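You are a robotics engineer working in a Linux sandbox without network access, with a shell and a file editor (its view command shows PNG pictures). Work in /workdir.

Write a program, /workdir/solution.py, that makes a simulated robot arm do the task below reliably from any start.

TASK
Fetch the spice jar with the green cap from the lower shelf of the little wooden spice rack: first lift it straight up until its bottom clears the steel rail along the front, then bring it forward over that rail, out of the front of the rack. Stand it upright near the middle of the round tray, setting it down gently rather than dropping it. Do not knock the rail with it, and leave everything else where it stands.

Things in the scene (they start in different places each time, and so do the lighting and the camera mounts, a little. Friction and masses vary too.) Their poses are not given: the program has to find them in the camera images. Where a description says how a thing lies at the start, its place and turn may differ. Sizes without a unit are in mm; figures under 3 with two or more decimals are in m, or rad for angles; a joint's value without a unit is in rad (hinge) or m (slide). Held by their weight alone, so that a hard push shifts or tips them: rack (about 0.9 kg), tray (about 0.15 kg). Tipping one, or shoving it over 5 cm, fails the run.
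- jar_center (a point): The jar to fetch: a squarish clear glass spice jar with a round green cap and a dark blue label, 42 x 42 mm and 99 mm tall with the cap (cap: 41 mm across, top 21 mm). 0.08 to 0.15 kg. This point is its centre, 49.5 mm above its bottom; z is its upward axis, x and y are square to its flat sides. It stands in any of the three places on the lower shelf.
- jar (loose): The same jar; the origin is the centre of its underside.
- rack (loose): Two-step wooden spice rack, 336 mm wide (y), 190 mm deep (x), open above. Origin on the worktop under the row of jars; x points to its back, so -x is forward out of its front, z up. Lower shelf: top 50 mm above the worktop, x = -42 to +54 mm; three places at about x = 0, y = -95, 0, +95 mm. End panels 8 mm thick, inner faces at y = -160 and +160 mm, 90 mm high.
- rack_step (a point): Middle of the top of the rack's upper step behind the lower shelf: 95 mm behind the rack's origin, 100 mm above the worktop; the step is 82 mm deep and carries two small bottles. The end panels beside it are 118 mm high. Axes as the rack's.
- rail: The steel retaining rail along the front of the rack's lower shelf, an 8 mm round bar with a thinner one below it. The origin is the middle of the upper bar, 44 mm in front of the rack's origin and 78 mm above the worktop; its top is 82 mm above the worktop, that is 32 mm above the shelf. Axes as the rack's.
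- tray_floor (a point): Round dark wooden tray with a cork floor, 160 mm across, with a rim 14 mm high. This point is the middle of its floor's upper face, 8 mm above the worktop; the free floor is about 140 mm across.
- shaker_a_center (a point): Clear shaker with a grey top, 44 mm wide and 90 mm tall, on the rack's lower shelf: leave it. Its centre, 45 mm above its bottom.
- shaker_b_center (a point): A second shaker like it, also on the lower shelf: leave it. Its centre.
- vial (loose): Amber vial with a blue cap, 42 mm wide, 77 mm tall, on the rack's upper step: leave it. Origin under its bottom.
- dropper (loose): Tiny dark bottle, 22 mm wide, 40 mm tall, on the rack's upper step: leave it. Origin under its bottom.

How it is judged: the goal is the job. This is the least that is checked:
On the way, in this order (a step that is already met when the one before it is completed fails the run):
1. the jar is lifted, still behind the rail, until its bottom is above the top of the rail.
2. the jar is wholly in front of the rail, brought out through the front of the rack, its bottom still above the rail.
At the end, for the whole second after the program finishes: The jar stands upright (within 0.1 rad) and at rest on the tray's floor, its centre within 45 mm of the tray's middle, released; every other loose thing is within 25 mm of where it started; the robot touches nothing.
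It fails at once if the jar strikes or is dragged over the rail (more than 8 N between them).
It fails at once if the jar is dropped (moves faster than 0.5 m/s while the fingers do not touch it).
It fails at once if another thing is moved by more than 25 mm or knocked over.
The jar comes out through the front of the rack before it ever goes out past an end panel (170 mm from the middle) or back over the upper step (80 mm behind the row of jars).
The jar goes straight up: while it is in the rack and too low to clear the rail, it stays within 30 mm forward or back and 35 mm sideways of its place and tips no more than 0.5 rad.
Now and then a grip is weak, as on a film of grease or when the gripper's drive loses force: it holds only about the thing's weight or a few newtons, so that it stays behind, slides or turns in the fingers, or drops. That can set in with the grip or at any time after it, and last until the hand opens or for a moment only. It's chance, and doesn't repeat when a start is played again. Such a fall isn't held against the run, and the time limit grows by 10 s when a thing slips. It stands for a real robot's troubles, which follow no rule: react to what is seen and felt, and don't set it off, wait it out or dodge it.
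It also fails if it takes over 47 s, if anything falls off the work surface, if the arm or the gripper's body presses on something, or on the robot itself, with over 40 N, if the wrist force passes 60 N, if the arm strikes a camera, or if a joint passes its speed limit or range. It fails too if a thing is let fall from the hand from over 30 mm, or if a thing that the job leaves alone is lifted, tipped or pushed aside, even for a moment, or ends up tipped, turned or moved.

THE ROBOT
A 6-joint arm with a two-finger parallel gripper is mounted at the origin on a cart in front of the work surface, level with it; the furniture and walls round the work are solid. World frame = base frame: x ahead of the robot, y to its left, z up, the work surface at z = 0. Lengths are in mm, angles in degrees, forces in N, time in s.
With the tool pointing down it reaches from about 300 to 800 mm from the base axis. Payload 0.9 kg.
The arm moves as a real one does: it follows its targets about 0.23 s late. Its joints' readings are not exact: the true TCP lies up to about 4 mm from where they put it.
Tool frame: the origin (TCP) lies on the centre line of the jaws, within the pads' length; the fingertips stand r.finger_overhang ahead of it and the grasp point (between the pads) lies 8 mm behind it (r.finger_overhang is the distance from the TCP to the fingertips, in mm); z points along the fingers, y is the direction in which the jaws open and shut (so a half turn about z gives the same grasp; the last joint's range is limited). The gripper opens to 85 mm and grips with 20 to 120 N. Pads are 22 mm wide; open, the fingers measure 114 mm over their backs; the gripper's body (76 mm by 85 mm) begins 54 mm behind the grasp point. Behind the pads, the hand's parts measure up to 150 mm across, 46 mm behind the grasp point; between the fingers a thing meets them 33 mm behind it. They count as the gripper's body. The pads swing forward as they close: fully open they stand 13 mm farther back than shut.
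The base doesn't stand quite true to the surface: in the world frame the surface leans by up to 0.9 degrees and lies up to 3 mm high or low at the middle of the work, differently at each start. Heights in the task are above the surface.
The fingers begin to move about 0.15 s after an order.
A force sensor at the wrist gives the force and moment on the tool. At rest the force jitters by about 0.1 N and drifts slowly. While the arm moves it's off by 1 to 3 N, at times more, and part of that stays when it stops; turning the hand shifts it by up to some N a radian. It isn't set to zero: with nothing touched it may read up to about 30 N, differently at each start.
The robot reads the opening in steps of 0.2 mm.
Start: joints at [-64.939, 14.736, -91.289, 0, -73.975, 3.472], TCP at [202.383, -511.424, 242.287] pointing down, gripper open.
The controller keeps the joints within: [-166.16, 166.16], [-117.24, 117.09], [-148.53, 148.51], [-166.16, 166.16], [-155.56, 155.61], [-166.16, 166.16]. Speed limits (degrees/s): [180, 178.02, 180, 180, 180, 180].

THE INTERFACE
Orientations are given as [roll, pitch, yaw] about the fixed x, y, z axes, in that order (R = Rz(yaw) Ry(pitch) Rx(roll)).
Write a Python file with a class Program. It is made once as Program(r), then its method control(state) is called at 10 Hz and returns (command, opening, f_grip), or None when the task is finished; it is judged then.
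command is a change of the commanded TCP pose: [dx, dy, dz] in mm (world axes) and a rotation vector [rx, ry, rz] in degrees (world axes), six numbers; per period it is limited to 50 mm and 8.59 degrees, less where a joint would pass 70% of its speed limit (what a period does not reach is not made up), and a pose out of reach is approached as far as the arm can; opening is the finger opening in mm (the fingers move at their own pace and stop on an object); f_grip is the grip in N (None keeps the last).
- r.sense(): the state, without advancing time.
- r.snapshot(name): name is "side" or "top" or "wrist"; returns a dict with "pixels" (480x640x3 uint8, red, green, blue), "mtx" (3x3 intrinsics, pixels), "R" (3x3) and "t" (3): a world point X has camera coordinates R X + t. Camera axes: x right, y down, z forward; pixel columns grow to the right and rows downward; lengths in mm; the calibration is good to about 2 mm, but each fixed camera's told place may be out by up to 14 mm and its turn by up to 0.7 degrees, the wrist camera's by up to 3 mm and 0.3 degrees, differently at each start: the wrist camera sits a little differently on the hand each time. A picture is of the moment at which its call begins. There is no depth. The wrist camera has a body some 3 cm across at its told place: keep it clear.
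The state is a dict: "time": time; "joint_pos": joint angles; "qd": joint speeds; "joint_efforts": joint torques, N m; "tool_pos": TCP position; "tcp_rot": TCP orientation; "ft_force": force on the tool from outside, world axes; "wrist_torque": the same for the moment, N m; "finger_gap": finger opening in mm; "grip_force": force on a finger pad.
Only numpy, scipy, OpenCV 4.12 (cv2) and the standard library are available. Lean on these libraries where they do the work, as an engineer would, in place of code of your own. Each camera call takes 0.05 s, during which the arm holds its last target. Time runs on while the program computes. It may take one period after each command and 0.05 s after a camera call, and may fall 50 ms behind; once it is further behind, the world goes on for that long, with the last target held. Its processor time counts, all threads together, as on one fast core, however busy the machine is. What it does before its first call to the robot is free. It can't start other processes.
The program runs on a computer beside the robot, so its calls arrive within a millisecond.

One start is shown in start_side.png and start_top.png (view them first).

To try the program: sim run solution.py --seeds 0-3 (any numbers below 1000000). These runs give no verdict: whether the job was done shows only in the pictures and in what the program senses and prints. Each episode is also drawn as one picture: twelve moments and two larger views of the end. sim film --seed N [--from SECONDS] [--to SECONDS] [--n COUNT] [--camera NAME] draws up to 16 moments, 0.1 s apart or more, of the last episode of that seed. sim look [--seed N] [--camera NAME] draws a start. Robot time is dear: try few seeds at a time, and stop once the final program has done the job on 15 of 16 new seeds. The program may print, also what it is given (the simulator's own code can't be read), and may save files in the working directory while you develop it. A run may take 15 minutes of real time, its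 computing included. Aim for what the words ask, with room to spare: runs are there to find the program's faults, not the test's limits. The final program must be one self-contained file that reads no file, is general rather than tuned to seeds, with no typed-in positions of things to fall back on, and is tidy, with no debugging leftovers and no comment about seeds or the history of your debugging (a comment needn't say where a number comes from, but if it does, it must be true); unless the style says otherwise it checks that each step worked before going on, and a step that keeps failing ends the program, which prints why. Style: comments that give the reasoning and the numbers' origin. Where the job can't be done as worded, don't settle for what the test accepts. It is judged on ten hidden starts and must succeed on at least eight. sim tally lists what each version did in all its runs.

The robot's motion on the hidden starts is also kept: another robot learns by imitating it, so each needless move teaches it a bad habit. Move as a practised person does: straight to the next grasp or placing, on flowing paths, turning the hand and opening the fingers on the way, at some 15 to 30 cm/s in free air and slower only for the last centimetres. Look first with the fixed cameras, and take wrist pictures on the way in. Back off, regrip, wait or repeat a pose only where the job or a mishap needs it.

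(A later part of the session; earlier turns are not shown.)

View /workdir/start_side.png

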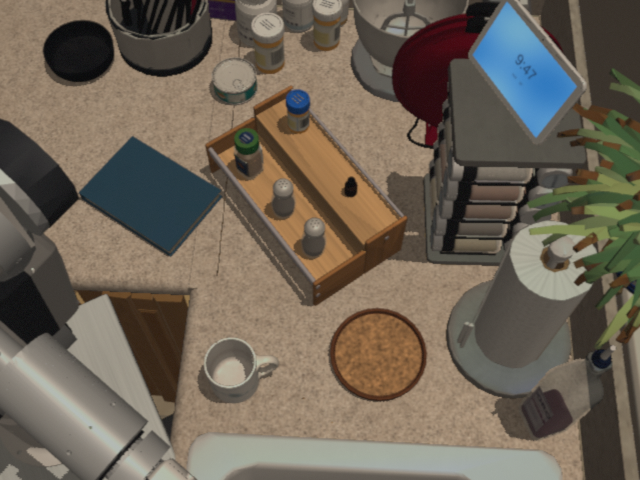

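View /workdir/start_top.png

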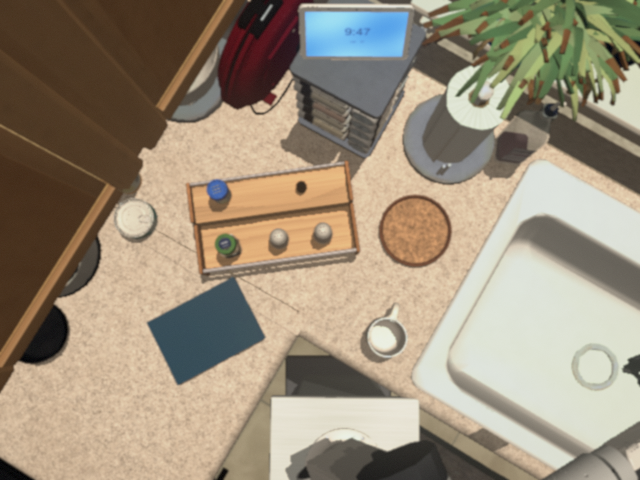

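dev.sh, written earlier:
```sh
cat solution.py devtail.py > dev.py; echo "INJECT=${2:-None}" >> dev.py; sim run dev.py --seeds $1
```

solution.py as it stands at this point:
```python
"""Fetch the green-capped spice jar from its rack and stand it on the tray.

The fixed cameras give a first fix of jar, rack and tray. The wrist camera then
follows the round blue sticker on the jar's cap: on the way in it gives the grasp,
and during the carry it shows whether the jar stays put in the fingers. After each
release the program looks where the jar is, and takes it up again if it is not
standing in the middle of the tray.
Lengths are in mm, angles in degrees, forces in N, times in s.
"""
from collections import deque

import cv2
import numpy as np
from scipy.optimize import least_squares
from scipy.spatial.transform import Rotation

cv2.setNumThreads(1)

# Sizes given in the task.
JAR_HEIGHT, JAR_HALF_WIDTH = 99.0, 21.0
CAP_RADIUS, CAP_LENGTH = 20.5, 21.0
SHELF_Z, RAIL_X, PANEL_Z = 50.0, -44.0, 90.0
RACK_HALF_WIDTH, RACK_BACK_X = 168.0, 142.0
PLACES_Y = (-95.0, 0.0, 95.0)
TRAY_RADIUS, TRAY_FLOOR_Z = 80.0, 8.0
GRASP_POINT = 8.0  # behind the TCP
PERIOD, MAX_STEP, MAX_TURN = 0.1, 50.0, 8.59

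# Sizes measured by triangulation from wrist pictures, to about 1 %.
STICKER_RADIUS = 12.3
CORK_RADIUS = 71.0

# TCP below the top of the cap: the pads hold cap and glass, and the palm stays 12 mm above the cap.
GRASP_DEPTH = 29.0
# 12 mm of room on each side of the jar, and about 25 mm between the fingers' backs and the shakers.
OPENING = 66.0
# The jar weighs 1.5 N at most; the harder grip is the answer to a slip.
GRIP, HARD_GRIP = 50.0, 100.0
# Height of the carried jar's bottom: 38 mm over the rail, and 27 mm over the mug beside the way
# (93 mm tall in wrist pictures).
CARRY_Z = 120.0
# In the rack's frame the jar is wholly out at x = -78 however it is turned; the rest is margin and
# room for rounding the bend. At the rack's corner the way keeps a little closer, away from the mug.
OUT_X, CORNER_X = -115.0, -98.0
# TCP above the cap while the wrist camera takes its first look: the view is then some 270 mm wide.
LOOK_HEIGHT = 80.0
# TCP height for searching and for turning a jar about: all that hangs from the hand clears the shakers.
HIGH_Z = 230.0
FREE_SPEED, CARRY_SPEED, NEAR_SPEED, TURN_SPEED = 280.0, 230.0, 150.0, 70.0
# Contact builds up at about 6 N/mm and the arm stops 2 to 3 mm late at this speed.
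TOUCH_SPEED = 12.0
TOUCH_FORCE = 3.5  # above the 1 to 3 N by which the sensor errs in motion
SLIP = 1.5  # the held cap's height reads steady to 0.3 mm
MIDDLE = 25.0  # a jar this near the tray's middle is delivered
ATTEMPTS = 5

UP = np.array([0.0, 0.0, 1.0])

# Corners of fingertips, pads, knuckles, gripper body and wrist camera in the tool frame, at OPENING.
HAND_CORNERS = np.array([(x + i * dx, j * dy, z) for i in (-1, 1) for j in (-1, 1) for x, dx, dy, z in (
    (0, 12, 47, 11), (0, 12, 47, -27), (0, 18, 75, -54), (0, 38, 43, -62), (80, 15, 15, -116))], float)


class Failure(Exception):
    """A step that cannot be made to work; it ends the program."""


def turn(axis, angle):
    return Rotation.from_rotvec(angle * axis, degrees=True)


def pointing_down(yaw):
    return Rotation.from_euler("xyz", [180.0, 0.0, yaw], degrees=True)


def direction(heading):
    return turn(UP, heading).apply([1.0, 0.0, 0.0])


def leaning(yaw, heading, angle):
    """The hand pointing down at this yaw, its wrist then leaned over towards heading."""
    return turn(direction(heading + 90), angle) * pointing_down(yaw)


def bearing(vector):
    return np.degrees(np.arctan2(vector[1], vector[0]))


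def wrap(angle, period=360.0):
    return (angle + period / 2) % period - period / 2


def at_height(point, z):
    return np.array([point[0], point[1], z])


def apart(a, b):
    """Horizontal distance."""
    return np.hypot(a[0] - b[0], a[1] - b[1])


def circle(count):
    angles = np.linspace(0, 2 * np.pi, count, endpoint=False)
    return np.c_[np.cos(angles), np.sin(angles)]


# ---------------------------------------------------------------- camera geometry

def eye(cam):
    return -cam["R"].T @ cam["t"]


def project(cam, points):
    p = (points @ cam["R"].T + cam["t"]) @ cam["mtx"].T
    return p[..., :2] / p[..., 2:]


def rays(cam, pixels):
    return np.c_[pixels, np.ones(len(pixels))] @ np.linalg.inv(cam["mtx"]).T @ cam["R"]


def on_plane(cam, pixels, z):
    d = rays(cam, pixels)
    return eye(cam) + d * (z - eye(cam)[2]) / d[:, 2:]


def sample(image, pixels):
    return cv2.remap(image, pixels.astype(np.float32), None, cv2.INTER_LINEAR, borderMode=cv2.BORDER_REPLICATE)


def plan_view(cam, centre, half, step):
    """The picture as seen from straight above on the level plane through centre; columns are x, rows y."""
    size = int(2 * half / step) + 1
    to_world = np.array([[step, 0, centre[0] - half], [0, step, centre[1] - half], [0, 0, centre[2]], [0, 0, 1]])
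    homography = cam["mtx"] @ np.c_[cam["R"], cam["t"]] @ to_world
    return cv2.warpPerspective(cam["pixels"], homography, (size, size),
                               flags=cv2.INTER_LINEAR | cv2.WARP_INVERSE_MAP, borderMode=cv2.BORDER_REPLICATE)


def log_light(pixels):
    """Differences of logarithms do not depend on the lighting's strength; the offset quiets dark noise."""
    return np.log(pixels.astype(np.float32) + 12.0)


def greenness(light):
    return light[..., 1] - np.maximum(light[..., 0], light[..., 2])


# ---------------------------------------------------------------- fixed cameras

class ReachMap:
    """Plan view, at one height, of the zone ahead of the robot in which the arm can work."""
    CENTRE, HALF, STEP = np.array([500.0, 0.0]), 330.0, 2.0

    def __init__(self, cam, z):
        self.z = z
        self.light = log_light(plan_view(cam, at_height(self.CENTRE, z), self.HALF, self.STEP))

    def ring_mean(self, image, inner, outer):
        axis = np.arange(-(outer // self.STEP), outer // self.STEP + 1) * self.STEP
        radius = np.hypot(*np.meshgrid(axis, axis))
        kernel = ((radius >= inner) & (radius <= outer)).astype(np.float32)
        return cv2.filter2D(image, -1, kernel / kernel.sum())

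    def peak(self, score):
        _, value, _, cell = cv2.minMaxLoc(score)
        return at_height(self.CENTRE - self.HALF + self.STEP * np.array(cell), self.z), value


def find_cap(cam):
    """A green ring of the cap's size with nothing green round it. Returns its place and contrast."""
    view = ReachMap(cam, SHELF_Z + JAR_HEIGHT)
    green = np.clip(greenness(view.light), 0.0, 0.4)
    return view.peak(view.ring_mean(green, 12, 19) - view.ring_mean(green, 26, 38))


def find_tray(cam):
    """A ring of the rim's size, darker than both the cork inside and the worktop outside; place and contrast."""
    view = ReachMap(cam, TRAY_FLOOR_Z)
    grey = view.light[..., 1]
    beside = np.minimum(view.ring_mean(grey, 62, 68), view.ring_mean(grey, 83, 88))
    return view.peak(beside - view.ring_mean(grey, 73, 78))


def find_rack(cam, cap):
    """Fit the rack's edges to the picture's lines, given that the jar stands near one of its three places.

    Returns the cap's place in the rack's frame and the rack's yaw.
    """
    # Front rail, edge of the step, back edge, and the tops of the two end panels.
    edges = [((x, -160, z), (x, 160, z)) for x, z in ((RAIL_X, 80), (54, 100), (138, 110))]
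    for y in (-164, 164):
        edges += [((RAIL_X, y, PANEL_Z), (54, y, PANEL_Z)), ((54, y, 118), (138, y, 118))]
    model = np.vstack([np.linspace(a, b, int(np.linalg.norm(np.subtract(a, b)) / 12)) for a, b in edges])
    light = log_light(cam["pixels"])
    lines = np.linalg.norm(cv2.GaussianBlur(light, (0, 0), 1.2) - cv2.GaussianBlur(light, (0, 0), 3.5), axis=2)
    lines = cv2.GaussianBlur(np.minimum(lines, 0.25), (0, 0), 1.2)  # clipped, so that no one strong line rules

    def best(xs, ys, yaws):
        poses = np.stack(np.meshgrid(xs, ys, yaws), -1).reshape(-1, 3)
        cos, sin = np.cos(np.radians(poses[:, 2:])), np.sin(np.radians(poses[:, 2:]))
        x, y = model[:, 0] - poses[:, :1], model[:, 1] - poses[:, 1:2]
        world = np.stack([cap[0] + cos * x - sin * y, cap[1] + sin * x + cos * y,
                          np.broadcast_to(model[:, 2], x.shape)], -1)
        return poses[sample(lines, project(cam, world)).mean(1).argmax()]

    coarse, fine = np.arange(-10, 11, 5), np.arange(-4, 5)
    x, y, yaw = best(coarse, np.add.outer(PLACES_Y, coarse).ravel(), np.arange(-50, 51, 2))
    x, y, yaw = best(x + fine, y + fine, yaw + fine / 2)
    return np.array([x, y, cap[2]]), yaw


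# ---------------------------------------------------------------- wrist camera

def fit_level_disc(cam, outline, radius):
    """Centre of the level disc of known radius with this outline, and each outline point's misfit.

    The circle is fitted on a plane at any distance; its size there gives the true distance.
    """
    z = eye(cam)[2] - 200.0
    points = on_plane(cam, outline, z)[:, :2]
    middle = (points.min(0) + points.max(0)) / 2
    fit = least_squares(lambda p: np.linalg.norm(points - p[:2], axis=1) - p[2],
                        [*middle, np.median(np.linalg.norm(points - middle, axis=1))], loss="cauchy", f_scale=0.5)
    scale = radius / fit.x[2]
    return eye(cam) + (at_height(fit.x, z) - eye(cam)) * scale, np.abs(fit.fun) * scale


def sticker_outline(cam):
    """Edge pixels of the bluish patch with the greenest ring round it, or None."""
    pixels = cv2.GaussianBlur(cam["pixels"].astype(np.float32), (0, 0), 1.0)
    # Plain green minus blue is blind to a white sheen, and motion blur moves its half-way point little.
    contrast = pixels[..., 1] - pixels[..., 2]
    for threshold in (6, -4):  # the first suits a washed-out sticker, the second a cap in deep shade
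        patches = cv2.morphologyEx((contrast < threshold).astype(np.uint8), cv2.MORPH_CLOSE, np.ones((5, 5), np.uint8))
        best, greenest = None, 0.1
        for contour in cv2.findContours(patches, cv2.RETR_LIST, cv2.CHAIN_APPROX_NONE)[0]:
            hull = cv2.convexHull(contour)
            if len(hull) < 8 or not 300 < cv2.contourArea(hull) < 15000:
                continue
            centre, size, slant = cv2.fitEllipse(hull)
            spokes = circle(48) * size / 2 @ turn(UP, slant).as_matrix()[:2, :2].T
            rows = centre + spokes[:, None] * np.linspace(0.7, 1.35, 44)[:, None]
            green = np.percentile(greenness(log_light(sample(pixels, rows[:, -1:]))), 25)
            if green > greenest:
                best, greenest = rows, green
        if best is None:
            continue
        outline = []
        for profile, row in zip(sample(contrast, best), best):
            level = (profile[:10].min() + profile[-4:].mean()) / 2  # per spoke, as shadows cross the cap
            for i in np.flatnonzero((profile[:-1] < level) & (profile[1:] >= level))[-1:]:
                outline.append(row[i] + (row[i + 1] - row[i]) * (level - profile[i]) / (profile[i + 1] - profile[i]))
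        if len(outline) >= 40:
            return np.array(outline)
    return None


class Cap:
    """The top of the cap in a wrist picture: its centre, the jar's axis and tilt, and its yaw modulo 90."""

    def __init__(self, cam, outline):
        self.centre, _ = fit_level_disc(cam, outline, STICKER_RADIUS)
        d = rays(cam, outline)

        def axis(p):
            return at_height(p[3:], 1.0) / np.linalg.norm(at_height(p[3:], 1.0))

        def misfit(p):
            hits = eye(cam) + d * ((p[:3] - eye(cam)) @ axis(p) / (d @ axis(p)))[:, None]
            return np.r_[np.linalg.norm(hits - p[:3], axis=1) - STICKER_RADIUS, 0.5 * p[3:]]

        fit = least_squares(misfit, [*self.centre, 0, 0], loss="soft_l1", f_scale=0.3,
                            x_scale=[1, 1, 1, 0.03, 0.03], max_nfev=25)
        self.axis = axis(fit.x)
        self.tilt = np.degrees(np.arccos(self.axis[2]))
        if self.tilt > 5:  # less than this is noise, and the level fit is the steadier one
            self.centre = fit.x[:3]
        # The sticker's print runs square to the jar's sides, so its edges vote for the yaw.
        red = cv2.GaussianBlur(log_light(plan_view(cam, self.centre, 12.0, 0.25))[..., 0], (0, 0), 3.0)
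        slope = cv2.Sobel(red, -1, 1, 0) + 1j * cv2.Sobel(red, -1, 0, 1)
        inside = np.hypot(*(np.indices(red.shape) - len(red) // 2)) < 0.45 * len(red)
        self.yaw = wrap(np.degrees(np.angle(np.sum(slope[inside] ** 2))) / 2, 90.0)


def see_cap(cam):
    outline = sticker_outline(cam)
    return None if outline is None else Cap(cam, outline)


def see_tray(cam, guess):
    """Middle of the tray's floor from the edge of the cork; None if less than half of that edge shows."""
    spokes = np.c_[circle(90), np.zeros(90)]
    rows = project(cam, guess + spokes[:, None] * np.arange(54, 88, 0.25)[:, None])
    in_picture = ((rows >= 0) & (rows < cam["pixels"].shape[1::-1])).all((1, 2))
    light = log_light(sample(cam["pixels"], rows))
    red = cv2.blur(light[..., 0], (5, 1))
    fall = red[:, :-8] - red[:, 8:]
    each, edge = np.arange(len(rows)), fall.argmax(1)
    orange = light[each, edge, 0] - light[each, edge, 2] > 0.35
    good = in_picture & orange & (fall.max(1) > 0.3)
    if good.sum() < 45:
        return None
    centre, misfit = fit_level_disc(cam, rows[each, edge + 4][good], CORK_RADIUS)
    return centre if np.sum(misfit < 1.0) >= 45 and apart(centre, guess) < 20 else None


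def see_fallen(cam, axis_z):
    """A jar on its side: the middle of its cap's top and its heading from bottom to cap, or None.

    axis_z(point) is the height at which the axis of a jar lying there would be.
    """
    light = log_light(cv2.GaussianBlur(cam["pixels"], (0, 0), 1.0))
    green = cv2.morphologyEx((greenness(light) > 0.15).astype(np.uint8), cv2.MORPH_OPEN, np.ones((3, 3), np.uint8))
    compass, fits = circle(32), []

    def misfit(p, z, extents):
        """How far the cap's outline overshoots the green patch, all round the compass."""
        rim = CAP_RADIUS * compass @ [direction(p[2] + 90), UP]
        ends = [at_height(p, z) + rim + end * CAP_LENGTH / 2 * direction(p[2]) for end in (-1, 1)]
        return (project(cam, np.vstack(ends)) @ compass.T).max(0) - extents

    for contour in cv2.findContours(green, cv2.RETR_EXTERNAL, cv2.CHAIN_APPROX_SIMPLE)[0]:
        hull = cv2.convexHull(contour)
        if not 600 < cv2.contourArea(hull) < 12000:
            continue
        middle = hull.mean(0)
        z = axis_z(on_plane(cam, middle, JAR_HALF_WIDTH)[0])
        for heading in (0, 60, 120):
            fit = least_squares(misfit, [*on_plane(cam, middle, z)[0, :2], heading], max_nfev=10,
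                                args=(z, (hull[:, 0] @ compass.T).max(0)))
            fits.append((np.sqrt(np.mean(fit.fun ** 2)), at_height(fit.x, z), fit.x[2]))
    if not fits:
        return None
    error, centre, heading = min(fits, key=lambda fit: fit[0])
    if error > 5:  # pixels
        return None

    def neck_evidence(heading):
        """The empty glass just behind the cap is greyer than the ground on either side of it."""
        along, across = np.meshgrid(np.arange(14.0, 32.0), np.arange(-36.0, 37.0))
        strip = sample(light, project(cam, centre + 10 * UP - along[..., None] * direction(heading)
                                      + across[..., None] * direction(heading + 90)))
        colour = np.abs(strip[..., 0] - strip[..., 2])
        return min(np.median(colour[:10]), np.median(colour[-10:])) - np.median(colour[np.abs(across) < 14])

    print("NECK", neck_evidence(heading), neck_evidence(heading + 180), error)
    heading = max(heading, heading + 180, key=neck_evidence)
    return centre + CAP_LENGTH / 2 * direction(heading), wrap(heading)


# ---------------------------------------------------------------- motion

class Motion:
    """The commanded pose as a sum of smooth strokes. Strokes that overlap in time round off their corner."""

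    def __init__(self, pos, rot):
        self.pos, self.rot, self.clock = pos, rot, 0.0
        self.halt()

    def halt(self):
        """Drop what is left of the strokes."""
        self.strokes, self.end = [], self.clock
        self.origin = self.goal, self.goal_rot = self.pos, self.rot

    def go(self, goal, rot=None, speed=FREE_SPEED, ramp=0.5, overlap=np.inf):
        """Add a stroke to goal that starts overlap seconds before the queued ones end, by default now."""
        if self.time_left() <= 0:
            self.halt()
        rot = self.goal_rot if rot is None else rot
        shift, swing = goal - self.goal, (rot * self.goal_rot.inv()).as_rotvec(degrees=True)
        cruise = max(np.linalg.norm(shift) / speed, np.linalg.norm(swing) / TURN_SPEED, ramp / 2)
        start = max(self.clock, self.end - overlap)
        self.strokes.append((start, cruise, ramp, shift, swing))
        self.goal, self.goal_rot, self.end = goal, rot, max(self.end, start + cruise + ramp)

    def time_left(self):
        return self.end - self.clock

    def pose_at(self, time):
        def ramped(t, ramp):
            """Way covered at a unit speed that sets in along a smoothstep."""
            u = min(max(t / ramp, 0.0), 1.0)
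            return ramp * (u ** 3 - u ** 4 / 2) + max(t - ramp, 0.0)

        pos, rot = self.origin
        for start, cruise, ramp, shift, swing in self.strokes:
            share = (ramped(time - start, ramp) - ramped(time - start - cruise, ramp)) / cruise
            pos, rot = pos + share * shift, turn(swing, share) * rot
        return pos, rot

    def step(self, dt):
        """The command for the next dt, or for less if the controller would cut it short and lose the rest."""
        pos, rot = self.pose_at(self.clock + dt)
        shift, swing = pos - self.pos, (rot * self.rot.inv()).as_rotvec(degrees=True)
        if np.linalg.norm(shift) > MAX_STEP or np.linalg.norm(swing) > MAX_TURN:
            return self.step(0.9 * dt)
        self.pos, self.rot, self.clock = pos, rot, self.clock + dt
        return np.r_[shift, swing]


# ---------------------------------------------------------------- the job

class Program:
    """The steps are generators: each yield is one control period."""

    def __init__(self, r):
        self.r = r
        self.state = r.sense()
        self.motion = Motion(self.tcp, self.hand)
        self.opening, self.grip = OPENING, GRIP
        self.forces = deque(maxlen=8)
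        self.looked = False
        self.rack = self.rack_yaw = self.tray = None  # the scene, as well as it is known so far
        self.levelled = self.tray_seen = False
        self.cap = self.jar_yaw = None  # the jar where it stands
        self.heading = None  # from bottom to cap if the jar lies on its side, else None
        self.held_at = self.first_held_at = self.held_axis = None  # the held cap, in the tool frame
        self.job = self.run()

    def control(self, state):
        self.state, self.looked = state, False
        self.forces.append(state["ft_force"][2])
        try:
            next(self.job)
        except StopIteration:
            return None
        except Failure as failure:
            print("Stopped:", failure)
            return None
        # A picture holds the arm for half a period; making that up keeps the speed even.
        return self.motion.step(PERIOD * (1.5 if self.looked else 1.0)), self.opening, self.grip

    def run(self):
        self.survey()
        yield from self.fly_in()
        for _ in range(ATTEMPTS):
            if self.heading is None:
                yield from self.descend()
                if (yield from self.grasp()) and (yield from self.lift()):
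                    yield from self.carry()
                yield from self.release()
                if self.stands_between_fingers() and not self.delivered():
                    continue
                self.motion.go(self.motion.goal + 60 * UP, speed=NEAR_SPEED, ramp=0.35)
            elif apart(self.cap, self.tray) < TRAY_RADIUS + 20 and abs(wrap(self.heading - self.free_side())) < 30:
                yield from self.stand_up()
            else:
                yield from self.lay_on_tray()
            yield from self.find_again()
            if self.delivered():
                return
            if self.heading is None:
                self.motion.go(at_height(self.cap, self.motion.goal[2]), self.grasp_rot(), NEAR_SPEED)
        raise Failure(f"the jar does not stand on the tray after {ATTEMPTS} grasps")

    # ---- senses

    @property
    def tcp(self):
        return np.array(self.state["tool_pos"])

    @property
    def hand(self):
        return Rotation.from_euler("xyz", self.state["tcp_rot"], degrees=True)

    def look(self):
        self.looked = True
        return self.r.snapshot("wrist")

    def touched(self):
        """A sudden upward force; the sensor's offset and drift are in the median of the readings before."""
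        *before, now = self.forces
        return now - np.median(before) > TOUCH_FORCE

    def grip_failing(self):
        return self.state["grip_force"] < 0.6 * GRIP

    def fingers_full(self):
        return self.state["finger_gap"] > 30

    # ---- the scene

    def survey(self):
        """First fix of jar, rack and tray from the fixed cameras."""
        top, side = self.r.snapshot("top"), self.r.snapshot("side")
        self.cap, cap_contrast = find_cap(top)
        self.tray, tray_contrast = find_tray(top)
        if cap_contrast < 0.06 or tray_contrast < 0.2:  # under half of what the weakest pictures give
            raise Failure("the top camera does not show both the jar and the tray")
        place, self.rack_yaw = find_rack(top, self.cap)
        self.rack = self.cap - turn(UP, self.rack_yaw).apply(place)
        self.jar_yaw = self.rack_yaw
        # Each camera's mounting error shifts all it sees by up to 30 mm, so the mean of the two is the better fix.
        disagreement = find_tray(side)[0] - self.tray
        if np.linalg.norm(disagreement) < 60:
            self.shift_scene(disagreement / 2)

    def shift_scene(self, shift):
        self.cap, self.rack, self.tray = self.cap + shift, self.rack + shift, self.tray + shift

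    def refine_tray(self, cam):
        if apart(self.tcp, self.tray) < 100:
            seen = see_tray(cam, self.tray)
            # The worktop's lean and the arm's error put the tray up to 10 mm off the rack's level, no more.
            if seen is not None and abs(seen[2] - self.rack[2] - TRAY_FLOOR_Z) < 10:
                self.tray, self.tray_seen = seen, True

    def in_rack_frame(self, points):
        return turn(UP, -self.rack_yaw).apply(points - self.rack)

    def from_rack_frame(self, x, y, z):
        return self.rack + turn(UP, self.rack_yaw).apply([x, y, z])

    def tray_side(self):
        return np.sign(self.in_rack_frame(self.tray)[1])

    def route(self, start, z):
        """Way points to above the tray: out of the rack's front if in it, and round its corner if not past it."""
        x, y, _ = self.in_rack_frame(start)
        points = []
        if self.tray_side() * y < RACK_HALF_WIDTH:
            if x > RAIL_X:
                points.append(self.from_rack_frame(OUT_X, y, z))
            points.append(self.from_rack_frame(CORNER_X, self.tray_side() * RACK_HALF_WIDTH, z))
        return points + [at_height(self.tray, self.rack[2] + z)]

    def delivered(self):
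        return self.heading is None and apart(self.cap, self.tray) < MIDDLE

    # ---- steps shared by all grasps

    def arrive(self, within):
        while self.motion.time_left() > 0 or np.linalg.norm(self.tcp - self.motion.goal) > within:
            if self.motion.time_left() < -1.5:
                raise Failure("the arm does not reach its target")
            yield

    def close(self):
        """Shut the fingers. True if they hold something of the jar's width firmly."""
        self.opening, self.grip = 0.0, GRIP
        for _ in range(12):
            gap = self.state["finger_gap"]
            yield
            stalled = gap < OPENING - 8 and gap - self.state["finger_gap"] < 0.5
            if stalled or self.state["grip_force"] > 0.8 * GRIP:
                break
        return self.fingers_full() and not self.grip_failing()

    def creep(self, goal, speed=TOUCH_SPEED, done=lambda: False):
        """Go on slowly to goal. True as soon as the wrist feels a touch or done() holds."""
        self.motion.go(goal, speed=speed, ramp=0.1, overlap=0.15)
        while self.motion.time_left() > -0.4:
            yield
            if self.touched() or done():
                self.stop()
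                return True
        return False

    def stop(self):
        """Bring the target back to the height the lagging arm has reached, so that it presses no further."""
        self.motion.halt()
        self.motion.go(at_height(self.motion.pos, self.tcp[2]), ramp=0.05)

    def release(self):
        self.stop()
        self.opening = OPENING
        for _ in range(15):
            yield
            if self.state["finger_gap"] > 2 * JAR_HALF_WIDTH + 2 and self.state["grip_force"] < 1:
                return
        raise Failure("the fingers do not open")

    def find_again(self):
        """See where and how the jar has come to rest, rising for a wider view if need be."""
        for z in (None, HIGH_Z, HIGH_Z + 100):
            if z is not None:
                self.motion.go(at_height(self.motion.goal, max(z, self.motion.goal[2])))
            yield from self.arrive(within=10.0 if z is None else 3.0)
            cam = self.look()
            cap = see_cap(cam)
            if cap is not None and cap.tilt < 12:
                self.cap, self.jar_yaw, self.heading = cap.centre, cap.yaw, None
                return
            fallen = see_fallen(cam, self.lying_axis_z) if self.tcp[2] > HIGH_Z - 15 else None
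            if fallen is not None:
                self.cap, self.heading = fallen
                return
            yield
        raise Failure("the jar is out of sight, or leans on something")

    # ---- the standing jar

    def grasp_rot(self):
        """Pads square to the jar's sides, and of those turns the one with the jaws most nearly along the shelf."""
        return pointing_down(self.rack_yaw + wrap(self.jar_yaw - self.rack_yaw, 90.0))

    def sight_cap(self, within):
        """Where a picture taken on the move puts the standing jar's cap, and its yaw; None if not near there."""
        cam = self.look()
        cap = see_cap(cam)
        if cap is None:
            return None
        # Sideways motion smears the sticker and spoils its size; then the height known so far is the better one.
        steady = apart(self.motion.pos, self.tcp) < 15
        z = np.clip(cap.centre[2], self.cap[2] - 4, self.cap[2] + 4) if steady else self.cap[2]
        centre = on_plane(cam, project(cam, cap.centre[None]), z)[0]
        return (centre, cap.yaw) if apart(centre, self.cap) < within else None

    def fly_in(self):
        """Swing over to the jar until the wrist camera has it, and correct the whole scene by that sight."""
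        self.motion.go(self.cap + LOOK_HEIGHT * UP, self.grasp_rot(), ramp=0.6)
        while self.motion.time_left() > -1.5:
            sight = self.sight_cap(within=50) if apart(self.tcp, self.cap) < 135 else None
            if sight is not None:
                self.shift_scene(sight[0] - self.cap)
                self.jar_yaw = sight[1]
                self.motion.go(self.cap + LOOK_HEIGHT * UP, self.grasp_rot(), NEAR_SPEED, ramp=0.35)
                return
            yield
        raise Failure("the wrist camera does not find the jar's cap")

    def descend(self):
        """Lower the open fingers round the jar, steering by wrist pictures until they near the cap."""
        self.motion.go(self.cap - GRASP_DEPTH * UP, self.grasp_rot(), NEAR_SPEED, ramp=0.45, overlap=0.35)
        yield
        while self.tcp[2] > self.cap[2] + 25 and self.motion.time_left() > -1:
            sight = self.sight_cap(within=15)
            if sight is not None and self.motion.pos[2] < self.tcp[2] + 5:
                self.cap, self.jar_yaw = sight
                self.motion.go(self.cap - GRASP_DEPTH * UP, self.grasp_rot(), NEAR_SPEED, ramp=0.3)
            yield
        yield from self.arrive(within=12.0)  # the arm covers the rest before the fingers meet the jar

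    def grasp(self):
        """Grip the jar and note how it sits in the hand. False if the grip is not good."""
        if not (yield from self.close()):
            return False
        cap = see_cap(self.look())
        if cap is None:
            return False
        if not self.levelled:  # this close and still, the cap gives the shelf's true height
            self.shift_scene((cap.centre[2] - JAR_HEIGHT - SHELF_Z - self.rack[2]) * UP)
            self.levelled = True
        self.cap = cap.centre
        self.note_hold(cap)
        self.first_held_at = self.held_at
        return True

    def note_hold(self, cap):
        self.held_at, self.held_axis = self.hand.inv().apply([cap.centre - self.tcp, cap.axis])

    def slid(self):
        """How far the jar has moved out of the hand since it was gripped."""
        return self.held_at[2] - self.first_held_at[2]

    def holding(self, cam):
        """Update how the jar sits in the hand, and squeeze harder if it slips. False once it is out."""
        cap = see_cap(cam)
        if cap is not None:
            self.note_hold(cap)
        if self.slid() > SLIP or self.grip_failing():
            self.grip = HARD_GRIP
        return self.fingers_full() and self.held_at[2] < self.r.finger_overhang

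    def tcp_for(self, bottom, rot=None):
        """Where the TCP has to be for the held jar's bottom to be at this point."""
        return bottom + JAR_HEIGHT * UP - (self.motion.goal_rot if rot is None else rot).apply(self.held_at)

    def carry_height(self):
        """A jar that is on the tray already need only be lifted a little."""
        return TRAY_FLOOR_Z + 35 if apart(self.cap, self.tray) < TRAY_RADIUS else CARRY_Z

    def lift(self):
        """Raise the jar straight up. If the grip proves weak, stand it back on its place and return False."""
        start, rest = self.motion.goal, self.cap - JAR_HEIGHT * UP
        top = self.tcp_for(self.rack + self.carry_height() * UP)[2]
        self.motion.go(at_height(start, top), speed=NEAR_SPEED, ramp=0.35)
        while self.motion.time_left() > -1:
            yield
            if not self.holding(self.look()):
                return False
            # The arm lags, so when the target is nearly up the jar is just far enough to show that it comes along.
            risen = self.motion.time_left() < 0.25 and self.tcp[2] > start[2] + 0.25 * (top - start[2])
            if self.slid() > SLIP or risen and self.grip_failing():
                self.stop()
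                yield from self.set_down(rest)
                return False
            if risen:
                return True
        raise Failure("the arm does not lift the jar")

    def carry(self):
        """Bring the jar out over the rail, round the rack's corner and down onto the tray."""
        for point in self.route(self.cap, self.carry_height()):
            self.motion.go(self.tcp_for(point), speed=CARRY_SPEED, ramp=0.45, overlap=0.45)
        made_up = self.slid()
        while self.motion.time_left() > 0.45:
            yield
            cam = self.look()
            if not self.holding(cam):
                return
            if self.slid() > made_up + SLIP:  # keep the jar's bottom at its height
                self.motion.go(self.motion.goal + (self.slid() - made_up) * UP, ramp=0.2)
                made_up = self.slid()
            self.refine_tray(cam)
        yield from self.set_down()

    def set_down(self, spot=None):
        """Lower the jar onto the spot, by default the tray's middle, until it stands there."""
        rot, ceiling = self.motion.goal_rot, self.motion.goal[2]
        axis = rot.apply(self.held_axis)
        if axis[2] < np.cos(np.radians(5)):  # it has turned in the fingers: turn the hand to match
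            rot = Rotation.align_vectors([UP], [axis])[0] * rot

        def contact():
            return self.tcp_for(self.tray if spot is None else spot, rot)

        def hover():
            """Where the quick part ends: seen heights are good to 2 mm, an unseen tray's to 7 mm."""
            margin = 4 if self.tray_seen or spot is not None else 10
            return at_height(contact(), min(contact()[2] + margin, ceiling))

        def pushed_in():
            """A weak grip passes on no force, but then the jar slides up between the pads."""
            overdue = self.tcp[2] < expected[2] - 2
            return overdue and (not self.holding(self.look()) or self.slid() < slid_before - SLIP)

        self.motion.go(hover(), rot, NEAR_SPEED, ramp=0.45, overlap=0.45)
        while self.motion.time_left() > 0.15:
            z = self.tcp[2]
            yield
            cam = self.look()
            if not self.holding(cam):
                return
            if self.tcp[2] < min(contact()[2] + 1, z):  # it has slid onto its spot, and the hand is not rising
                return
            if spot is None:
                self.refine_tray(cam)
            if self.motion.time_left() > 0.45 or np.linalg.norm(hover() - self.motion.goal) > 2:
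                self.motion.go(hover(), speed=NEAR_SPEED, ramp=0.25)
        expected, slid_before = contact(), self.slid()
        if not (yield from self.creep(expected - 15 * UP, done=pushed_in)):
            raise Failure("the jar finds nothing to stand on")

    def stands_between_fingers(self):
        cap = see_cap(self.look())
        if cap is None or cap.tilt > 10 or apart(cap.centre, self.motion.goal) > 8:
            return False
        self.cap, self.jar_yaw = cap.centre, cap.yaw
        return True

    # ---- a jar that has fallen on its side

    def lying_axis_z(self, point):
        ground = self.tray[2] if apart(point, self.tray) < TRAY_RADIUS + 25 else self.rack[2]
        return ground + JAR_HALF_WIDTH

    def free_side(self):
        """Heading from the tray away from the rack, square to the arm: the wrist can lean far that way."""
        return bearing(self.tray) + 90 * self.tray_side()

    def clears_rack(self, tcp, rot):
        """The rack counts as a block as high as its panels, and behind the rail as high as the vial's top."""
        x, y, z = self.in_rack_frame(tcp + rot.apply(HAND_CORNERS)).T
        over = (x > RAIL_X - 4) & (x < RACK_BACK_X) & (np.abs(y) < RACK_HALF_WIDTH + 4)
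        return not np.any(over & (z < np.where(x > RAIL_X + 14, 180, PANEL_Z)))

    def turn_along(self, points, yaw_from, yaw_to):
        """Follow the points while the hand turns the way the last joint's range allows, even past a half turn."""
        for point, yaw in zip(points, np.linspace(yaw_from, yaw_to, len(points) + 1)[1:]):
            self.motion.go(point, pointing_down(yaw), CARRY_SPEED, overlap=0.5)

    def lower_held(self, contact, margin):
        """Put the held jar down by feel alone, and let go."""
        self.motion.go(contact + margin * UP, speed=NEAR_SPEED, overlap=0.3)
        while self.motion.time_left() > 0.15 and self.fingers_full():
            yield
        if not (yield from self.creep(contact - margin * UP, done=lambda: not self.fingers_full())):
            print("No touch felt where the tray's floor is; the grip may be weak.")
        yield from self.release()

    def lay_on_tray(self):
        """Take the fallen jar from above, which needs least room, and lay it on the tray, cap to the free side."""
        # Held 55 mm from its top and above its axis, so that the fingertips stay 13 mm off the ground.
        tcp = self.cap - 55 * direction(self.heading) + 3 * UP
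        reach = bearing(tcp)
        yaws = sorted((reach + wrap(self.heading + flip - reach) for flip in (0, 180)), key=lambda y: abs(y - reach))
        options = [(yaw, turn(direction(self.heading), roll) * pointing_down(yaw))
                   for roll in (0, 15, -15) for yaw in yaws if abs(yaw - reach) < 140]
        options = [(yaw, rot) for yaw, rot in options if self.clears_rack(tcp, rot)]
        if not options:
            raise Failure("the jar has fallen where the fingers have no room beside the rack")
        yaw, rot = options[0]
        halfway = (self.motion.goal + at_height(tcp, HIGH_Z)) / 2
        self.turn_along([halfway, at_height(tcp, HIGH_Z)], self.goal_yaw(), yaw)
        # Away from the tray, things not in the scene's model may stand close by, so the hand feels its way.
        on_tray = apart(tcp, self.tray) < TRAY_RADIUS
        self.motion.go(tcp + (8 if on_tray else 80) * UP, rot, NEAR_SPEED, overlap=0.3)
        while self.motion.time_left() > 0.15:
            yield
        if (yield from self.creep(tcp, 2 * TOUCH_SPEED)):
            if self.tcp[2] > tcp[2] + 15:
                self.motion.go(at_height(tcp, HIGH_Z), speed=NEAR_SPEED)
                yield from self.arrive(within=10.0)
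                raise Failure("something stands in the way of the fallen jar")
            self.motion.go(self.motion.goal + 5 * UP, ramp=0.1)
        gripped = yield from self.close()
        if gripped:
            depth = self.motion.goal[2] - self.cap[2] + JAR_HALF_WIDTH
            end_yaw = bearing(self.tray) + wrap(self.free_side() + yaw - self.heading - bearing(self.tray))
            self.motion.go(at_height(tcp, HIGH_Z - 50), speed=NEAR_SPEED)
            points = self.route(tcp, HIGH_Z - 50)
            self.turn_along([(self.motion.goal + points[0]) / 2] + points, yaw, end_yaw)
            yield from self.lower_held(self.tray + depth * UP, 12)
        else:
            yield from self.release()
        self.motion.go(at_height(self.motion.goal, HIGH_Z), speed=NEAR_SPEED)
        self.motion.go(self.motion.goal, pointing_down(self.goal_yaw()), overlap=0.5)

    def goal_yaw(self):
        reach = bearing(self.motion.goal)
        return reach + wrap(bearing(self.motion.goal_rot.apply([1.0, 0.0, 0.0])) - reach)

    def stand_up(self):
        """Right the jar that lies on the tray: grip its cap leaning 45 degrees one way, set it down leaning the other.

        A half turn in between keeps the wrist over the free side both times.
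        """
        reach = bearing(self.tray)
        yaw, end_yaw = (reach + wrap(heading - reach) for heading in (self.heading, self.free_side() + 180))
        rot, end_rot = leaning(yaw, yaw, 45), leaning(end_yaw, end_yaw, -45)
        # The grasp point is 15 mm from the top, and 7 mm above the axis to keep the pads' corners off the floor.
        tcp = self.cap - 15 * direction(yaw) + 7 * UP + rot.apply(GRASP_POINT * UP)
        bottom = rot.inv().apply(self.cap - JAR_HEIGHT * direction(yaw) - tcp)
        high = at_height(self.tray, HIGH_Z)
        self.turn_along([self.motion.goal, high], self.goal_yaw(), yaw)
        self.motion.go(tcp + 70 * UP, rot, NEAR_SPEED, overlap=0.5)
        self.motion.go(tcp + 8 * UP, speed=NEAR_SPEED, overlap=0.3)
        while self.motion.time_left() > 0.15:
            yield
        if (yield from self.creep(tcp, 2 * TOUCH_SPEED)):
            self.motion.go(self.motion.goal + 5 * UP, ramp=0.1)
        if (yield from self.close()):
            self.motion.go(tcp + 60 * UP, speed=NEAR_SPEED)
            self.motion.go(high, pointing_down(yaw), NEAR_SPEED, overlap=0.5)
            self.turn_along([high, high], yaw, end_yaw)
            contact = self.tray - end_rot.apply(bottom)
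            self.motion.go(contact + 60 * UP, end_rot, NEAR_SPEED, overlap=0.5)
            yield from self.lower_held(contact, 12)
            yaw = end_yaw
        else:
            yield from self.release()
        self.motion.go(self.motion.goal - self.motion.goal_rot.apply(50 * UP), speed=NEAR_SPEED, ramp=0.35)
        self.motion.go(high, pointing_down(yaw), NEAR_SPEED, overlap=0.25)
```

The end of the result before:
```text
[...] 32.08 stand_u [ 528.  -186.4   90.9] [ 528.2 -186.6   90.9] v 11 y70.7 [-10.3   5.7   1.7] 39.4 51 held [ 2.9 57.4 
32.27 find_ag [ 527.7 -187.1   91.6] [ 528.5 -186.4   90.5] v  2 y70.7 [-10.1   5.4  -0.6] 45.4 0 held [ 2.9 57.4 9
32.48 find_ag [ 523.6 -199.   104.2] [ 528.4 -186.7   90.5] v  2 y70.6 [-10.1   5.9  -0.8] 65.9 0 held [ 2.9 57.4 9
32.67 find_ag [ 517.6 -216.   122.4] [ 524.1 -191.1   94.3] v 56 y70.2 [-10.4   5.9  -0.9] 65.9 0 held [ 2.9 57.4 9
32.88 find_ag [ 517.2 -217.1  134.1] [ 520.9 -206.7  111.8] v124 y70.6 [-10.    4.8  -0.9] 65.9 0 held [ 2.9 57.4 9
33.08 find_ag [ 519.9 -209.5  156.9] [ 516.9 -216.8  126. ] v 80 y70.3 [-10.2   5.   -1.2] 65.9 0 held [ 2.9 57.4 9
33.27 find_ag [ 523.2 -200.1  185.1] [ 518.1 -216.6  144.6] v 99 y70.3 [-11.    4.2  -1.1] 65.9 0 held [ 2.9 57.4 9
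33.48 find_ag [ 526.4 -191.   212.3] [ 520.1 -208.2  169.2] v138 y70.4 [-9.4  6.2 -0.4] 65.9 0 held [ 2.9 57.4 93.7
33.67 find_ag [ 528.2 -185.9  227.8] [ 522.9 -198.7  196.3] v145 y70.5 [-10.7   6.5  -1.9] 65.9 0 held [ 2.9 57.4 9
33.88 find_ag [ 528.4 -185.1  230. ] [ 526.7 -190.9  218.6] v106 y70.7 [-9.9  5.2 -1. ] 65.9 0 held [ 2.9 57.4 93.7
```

```bash
cd /workdir; mv data/r_* lying/; python3 - <<'E'
s=open('solution.py').read()
def rep(a,b):
    global s
    assert s.count(a)==1,(s.count(a),a); s=s.replace(a,b)
rep('''    print("NECK", neck_evidence(heading), neck_evidence(heading + 180), error)\n''','')
rep("GRIP, HARD_GRIP = 50.0, 100.0","GRIP, HARD_GRIP = 35.0, 100.0")
rep("# The jar weighs 1.5 N at most; the harder grip is the answer to a slip.","# The jar weighs 1.5 N at most, so a light grip is ample; the hard one is the answer to a slip.")
rep("some 270 mm wide","some 280 mm wide")
rep("# 12 mm of room on each side of the jar, and about 25 mm between the fingers' backs and the shakers.","# 12 mm of room on each side of the jar, and 25 mm between the fingers' backs and a shaker 95 mm away.")
rep("at about 6 N/mm and the arm stops 2 to 3 mm late at this speed.","at 6 to 10 N/mm and the arm stops about 2 mm late at this speed.")
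rep(" and self.motion.pos[2] < self.tcp[2] + 5:",":")
rep('''    def stop(self):
        """Bring the target back to the height the lagging arm has reached, so that it presses no further."""
        self.motion.halt()
        self.motion.go(at_height(self.motion.pos, self.tcp[2]), ramp=0.05)

    def release(self):
        self.stop()
''','''    def stop(self, rise=0.0):
        """Break off the motion at the height the lagging arm has reached, or this much above it."""
        self.motion.halt()
        self.motion.go(at_height(self.motion.pos, self.tcp[2] + rise), ramp=0.05)

    def release(self):
''')
rep('''        return self.fingers_full() and self.held_at[2] < self.r.finger_overhang
''','''        if self.fingers_full() and self.held_at[2] < self.r.finger_overhang:
            return True
        self.stop(rise=COAST)  # keeps the closing fingers off the cap below them
        return False
''')
rep("MIDDLE = 25.0","COAST = 20.0  # how far the arm runs on after its target stops, at NEAR_SPEED\nMIDDLE = 25.0")
rep('''            if self.slid() > SLIP or risen and self.grip_failing():
                self.stop()
                yield from self.set_down(rest)
                return False
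''','''            if self.slid() > SLIP or (risen and self.grip_failing()):
                yield from self.put_back(rest)
                return False
''')
rep('''    def carry(self):''','''    def put_back(self, rest):
        """Coast to a stop first: the jar may slide on meanwhile, and only then is its height in the hand known."""
        self.stop(rise=min(COAST, self.motion.pos[2] - self.tcp[2]))
        for _ in range(2):
            yield
            if not self.holding(self.look()):
                return
        if self.tcp[2] > self.tcp_for(rest)[2] + SLIP:
            yield from self.set_down(rest)

    def carry(self):''')
rep("        rot, ceiling = self.motion.goal_rot, self.motion.goal[2]\n","        rot = self.motion.goal_rot\n")
rep('''            margin = 4 if self.tray_seen or spot is not None else 10
            return at_height(contact(), min(contact()[2] + margin, ceiling))
''','''            return contact() + (4 if self.tray_seen or spot is not None else 10) * UP
''')
rep("            z = self.tcp[2]\n","")
rep('''            if self.tcp[2] < min(contact()[2] + 1, z):  # it has slid onto its spot, and the hand is not rising
                return
''','''            if self.tcp[2] < contact()[2] + 1:  # it has slid down onto its spot
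                self.stop()
                return
''')
rep('''            if self.motion.time_left() > 0.45 or np.linalg.norm(hover() - self.motion.goal) > 2:
                self.motion.go(hover(), speed=NEAR_SPEED, ramp=0.25)
''','''            if hover()[2] > self.motion.goal[2] + 2:  # it hangs lower now and would land early: no delay
                self.motion.go(hover(), ramp=0.05)
            elif self.motion.time_left() > 0.45:
                self.motion.go(hover(), speed=NEAR_SPEED, ramp=0.25)
''')
a=s.index("    def lay_on_tray"); b=s.index("        halfway = ")
s=s[:a]+'''    def goal_yaw(self):
        return yaw_near(bearing(self.motion.goal_rot.apply([1.0, 0.0, 0.0])), self.motion.goal)

    def plan_lying_grasp(self):
        """Distance from the jar's top, TCP, yaw and orientation of the plainest grasp that clears the rack."""
        for roll, from_top in product((0, 15, -15), (55, 35, 75, 15)):
            # The TCP is 3 mm above the jar's axis, so the fingertips stay 13 mm off the ground.
            tcp = self.cap - from_top * direction(self.heading) + 3 * UP
            yaws = [yaw_near(self.heading + flip, tcp) for flip in (0, 180)]
            for yaw in sorted(yaws, key=lambda y: abs(y - bearing(tcp))):
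                rot = turn(direction(self.heading), roll) * pointing_down(yaw)
                if abs(yaw - bearing(tcp)) < 140 and self.clears_rack(tcp, rot):  # the last joint ends at 166
                    return from_top, tcp, yaw, rot
        raise Failure("the jar has fallen where the fingers have no room beside the rack")

    def lay_on_tray(self):
        """Take the fallen jar from above, which needs least room, and lay it on the tray, cap to the free side."""
        from_top, tcp, yaw, rot = self.plan_lying_grasp()
'''+s[b:]
a=s.index("    def goal_yaw(self):\n        reach"); b=s.index("    def stand_up")
s=s[:a]+s[b:]
rep('''        gripped = yield from self.close()
        if gripped:
            depth = self.motion.goal[2] - self.cap[2] + JAR_HALF_WIDTH
            end_yaw = bearing(self.tray) + wrap(self.free_side() + yaw - self.heading - bearing(self.tray))
''','''        if (yield from self.close()):
            contact = (self.tray + (self.motion.goal[2] - self.cap[2] + JAR_HALF_WIDTH) * UP
                       + (JAR_HEIGHT / 2 - from_top) * direction(self.free_side()))
            end_yaw = yaw_near(self.free_side() + yaw - self.heading, self.tray)
''')
rep("self.lower_held(self.tray + depth * UP, 12)","self.lower_held(contact)")
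rep("self.lower_held(contact, 12)","self.lower_held(contact)")
rep('''    def lower_held(self, contact, margin):
        """Put the held jar down by feel alone, and let go."""
        self.motion.go(contact + margin * UP,''','''    def lower_held(self, contact):
        """Put the held jar down and let go. Its sticker may be out of view, so the last 12 mm go by feel."""
        self.motion.go(contact + 12 * UP,''')
rep("contact - margin * UP","contact - 12 * UP")
rep('''        reach = bearing(self.tray)
        yaw, end_yaw = (reach + wrap(heading - reach) for heading in (self.heading, self.free_side() + 180))
''','''        yaw, end_yaw = yaw_near(self.heading, self.tray), yaw_near(self.free_side() + 180, self.tray)
''')
rep('''def at_height(point, z):''','''def yaw_near(yaw, point):
    """The same yaw, within half a turn of the arm's bearing to point: the middle of the last joint's range."""
    return bearing(point) + wrap(yaw - bearing(point))


def at_height(point, z):''')
rep("from collections import deque\n","from collections import deque\nfrom itertools import product\n")
open('solution.py','w').write(s)
E
sh dev.sh 20 "('carry',0.5,1.6,0.3,46)"; sh dev.sh 40-41 "('lift',0.2,0.3,0.1,41.6)";  sh dev.sh 42-43 "('set_down',0.6,0.5,0.1,41.6)"; sh dev.sh 44 "('lift',0.1,0,0.6,42)"
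```

```text
seed 20: ran (36.11 s, 0.06 s of it while the program computed)
  peaks (forces smoothed over 0.04 s; joint_speed as a share of its limit): {'wrist_N': 16.47, 'joint_speed': 0.38}
  printed:
    fly_in@0.0 descend@3.2 grasp@4.8 lift@5.2 carry@5.8 release@7.6 find_again@7.9 lay_on_tray@8.8 find_again@20.3 stand_up@22.4 find_again@33.1 end@34.8
    place [ -1.  94. 147.] mingrip 0 yaw 8.5 end off [  0.4  -0.2 101.8] slid 102.2 data/r_d99d_c42f.pk
    joints [ -65.  -14. -126.   -0.  -79. -130.] [ 39.  40. -91.  44. -41.  94.]
seed 20 drawn, picture: /workdir/pics/film_55_20.png
1 run
seed 40: ran (11.44 s, 0.09 s of it while the program computed)
  peaks (forces smoothed over 0.04 s; joint_speed as a share of its limit): {'wrist_N': 13.98, 'joint_speed': 0.22}
  printed:
    fly_in@0.0 descend@2.7 grasp@4.1 lift@4.5 carry@5.1 set_down@7.2 release@9.0 find_again@9.2 end@10.1
    place [ 12.   3. 147.] mingrip 35 yaw 0.0 end off [ -0.3  -0.3 100.3] slid 0.3 data/r_6151_5e03.pk
    joints [ -65.   -7. -121.   -0.  -74.  -18.] [ 20.  23. -91.   0. -55.  20.]
seed 41: ran (11.98 s, 0.08 s of it while the program computed)
  peaks (forces smoothed over 0.04 s; joint_speed as a share of its limit): {'wrist_N': 22.72, 'joint_speed': 0.25}
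  printed:
    fly_in@0.0 descend@3.1 grasp@4.5 lift@4.9 carry@5.5 set_down@7.8 release@9.6 find_again@9.8 end@10.6
    place [  5.  95. 145.] mingrip 35 yaw 18.0 end off [ -0.6  -0.5 100.1] slid 0.4 data/r_e937_f0c2.pk
    joints [ -65.  -13. -120.   -0.  -74.  -40.] [ 34.  19. -91.   0. -54.  16.]
seed 40 drawn, picture: /workdir/pics/film_57_40.png
seed 41 drawn, picture: /workdir/pics/film_57_41.png
2 run
seed 42: ran (10.45 s, 0.05 s of it while the program computed)
  peaks (forces smoothed over 0.04 s; joint_speed as a share of its limit): {'wrist_N': 23.89, 'joint_speed': 0.22}
  printed:
    fly_in@0.0 descend@2.5 grasp@3.9 lift@4.3 carry@4.9 set_down@6.5 release@8.1 find_again@8.2 end@9.1
    place [  7. -92. 143.] mingrip 0 yaw -1.0 end off [-0.3 -1.4 99.3] slid 0.8 data/r_9d17_3a04.pk
    joints [ -65.  -11. -123.   -0.  -74.  -22.] [ 10.  20. -91.   0. -54.   9.]
seed 43: ran (12.32 s, 0.07 s of it while the program computed)
  peaks (forces smoothed over 0.04 s; joint_speed as a share of its limit): {'wrist_N': 20.7, 'joint_speed': 0.24}
  printed:
    fly_in@0.0 descend@3.2 grasp@4.8 lift@5.2 carry@5.8 set_down@8.3 release@9.9 find_again@10.1 end@11.0
    place [  0.  92. 144.] mingrip 0 yaw 2.5 end off [ 0.5 -0.1 99.7] slid 0.5 data/r_221d_16a7.pk
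    joints [ -65.  -11. -118.   -0.  -74.  -33.] [ 37.  22. -91.   0. -54.  31.]
seed 42 drawn, picture: /workdir/pics/film_59_42.png
seed 43 drawn, picture: /workdir/pics/film_59_43.png
2 run
seed 44: ran (13.76 s, 0.06 s of it while the program computed)
  peaks (forces smoothed over 0.04 s; joint_speed as a share of its limit): {'wrist_N': 13.46, 'joint_speed': 0.22}
  printed:
    fly_in@0.0 descend@2.8 grasp@4.2 lift@4.6 release@5.4 descend@5.7 grasp@6.7 lift@7.1 carry@7.7 set_down@9.7 release@11.4 find_again@11.6 end@12.4
    place [ -5.  10. 147.] mingrip 0 yaw 6.0 end off [  0.   -0.7 101.2] slid 45.6 data/r_bc19_c6b6.pk
    joints [ -65.   -6. -119.   -0.  -74.  -23.] [ 21.  23. -91.   0. -55.  20.]
seed 44 drawn, picture: /workdir/pics/film_60_44.png
1 run
```

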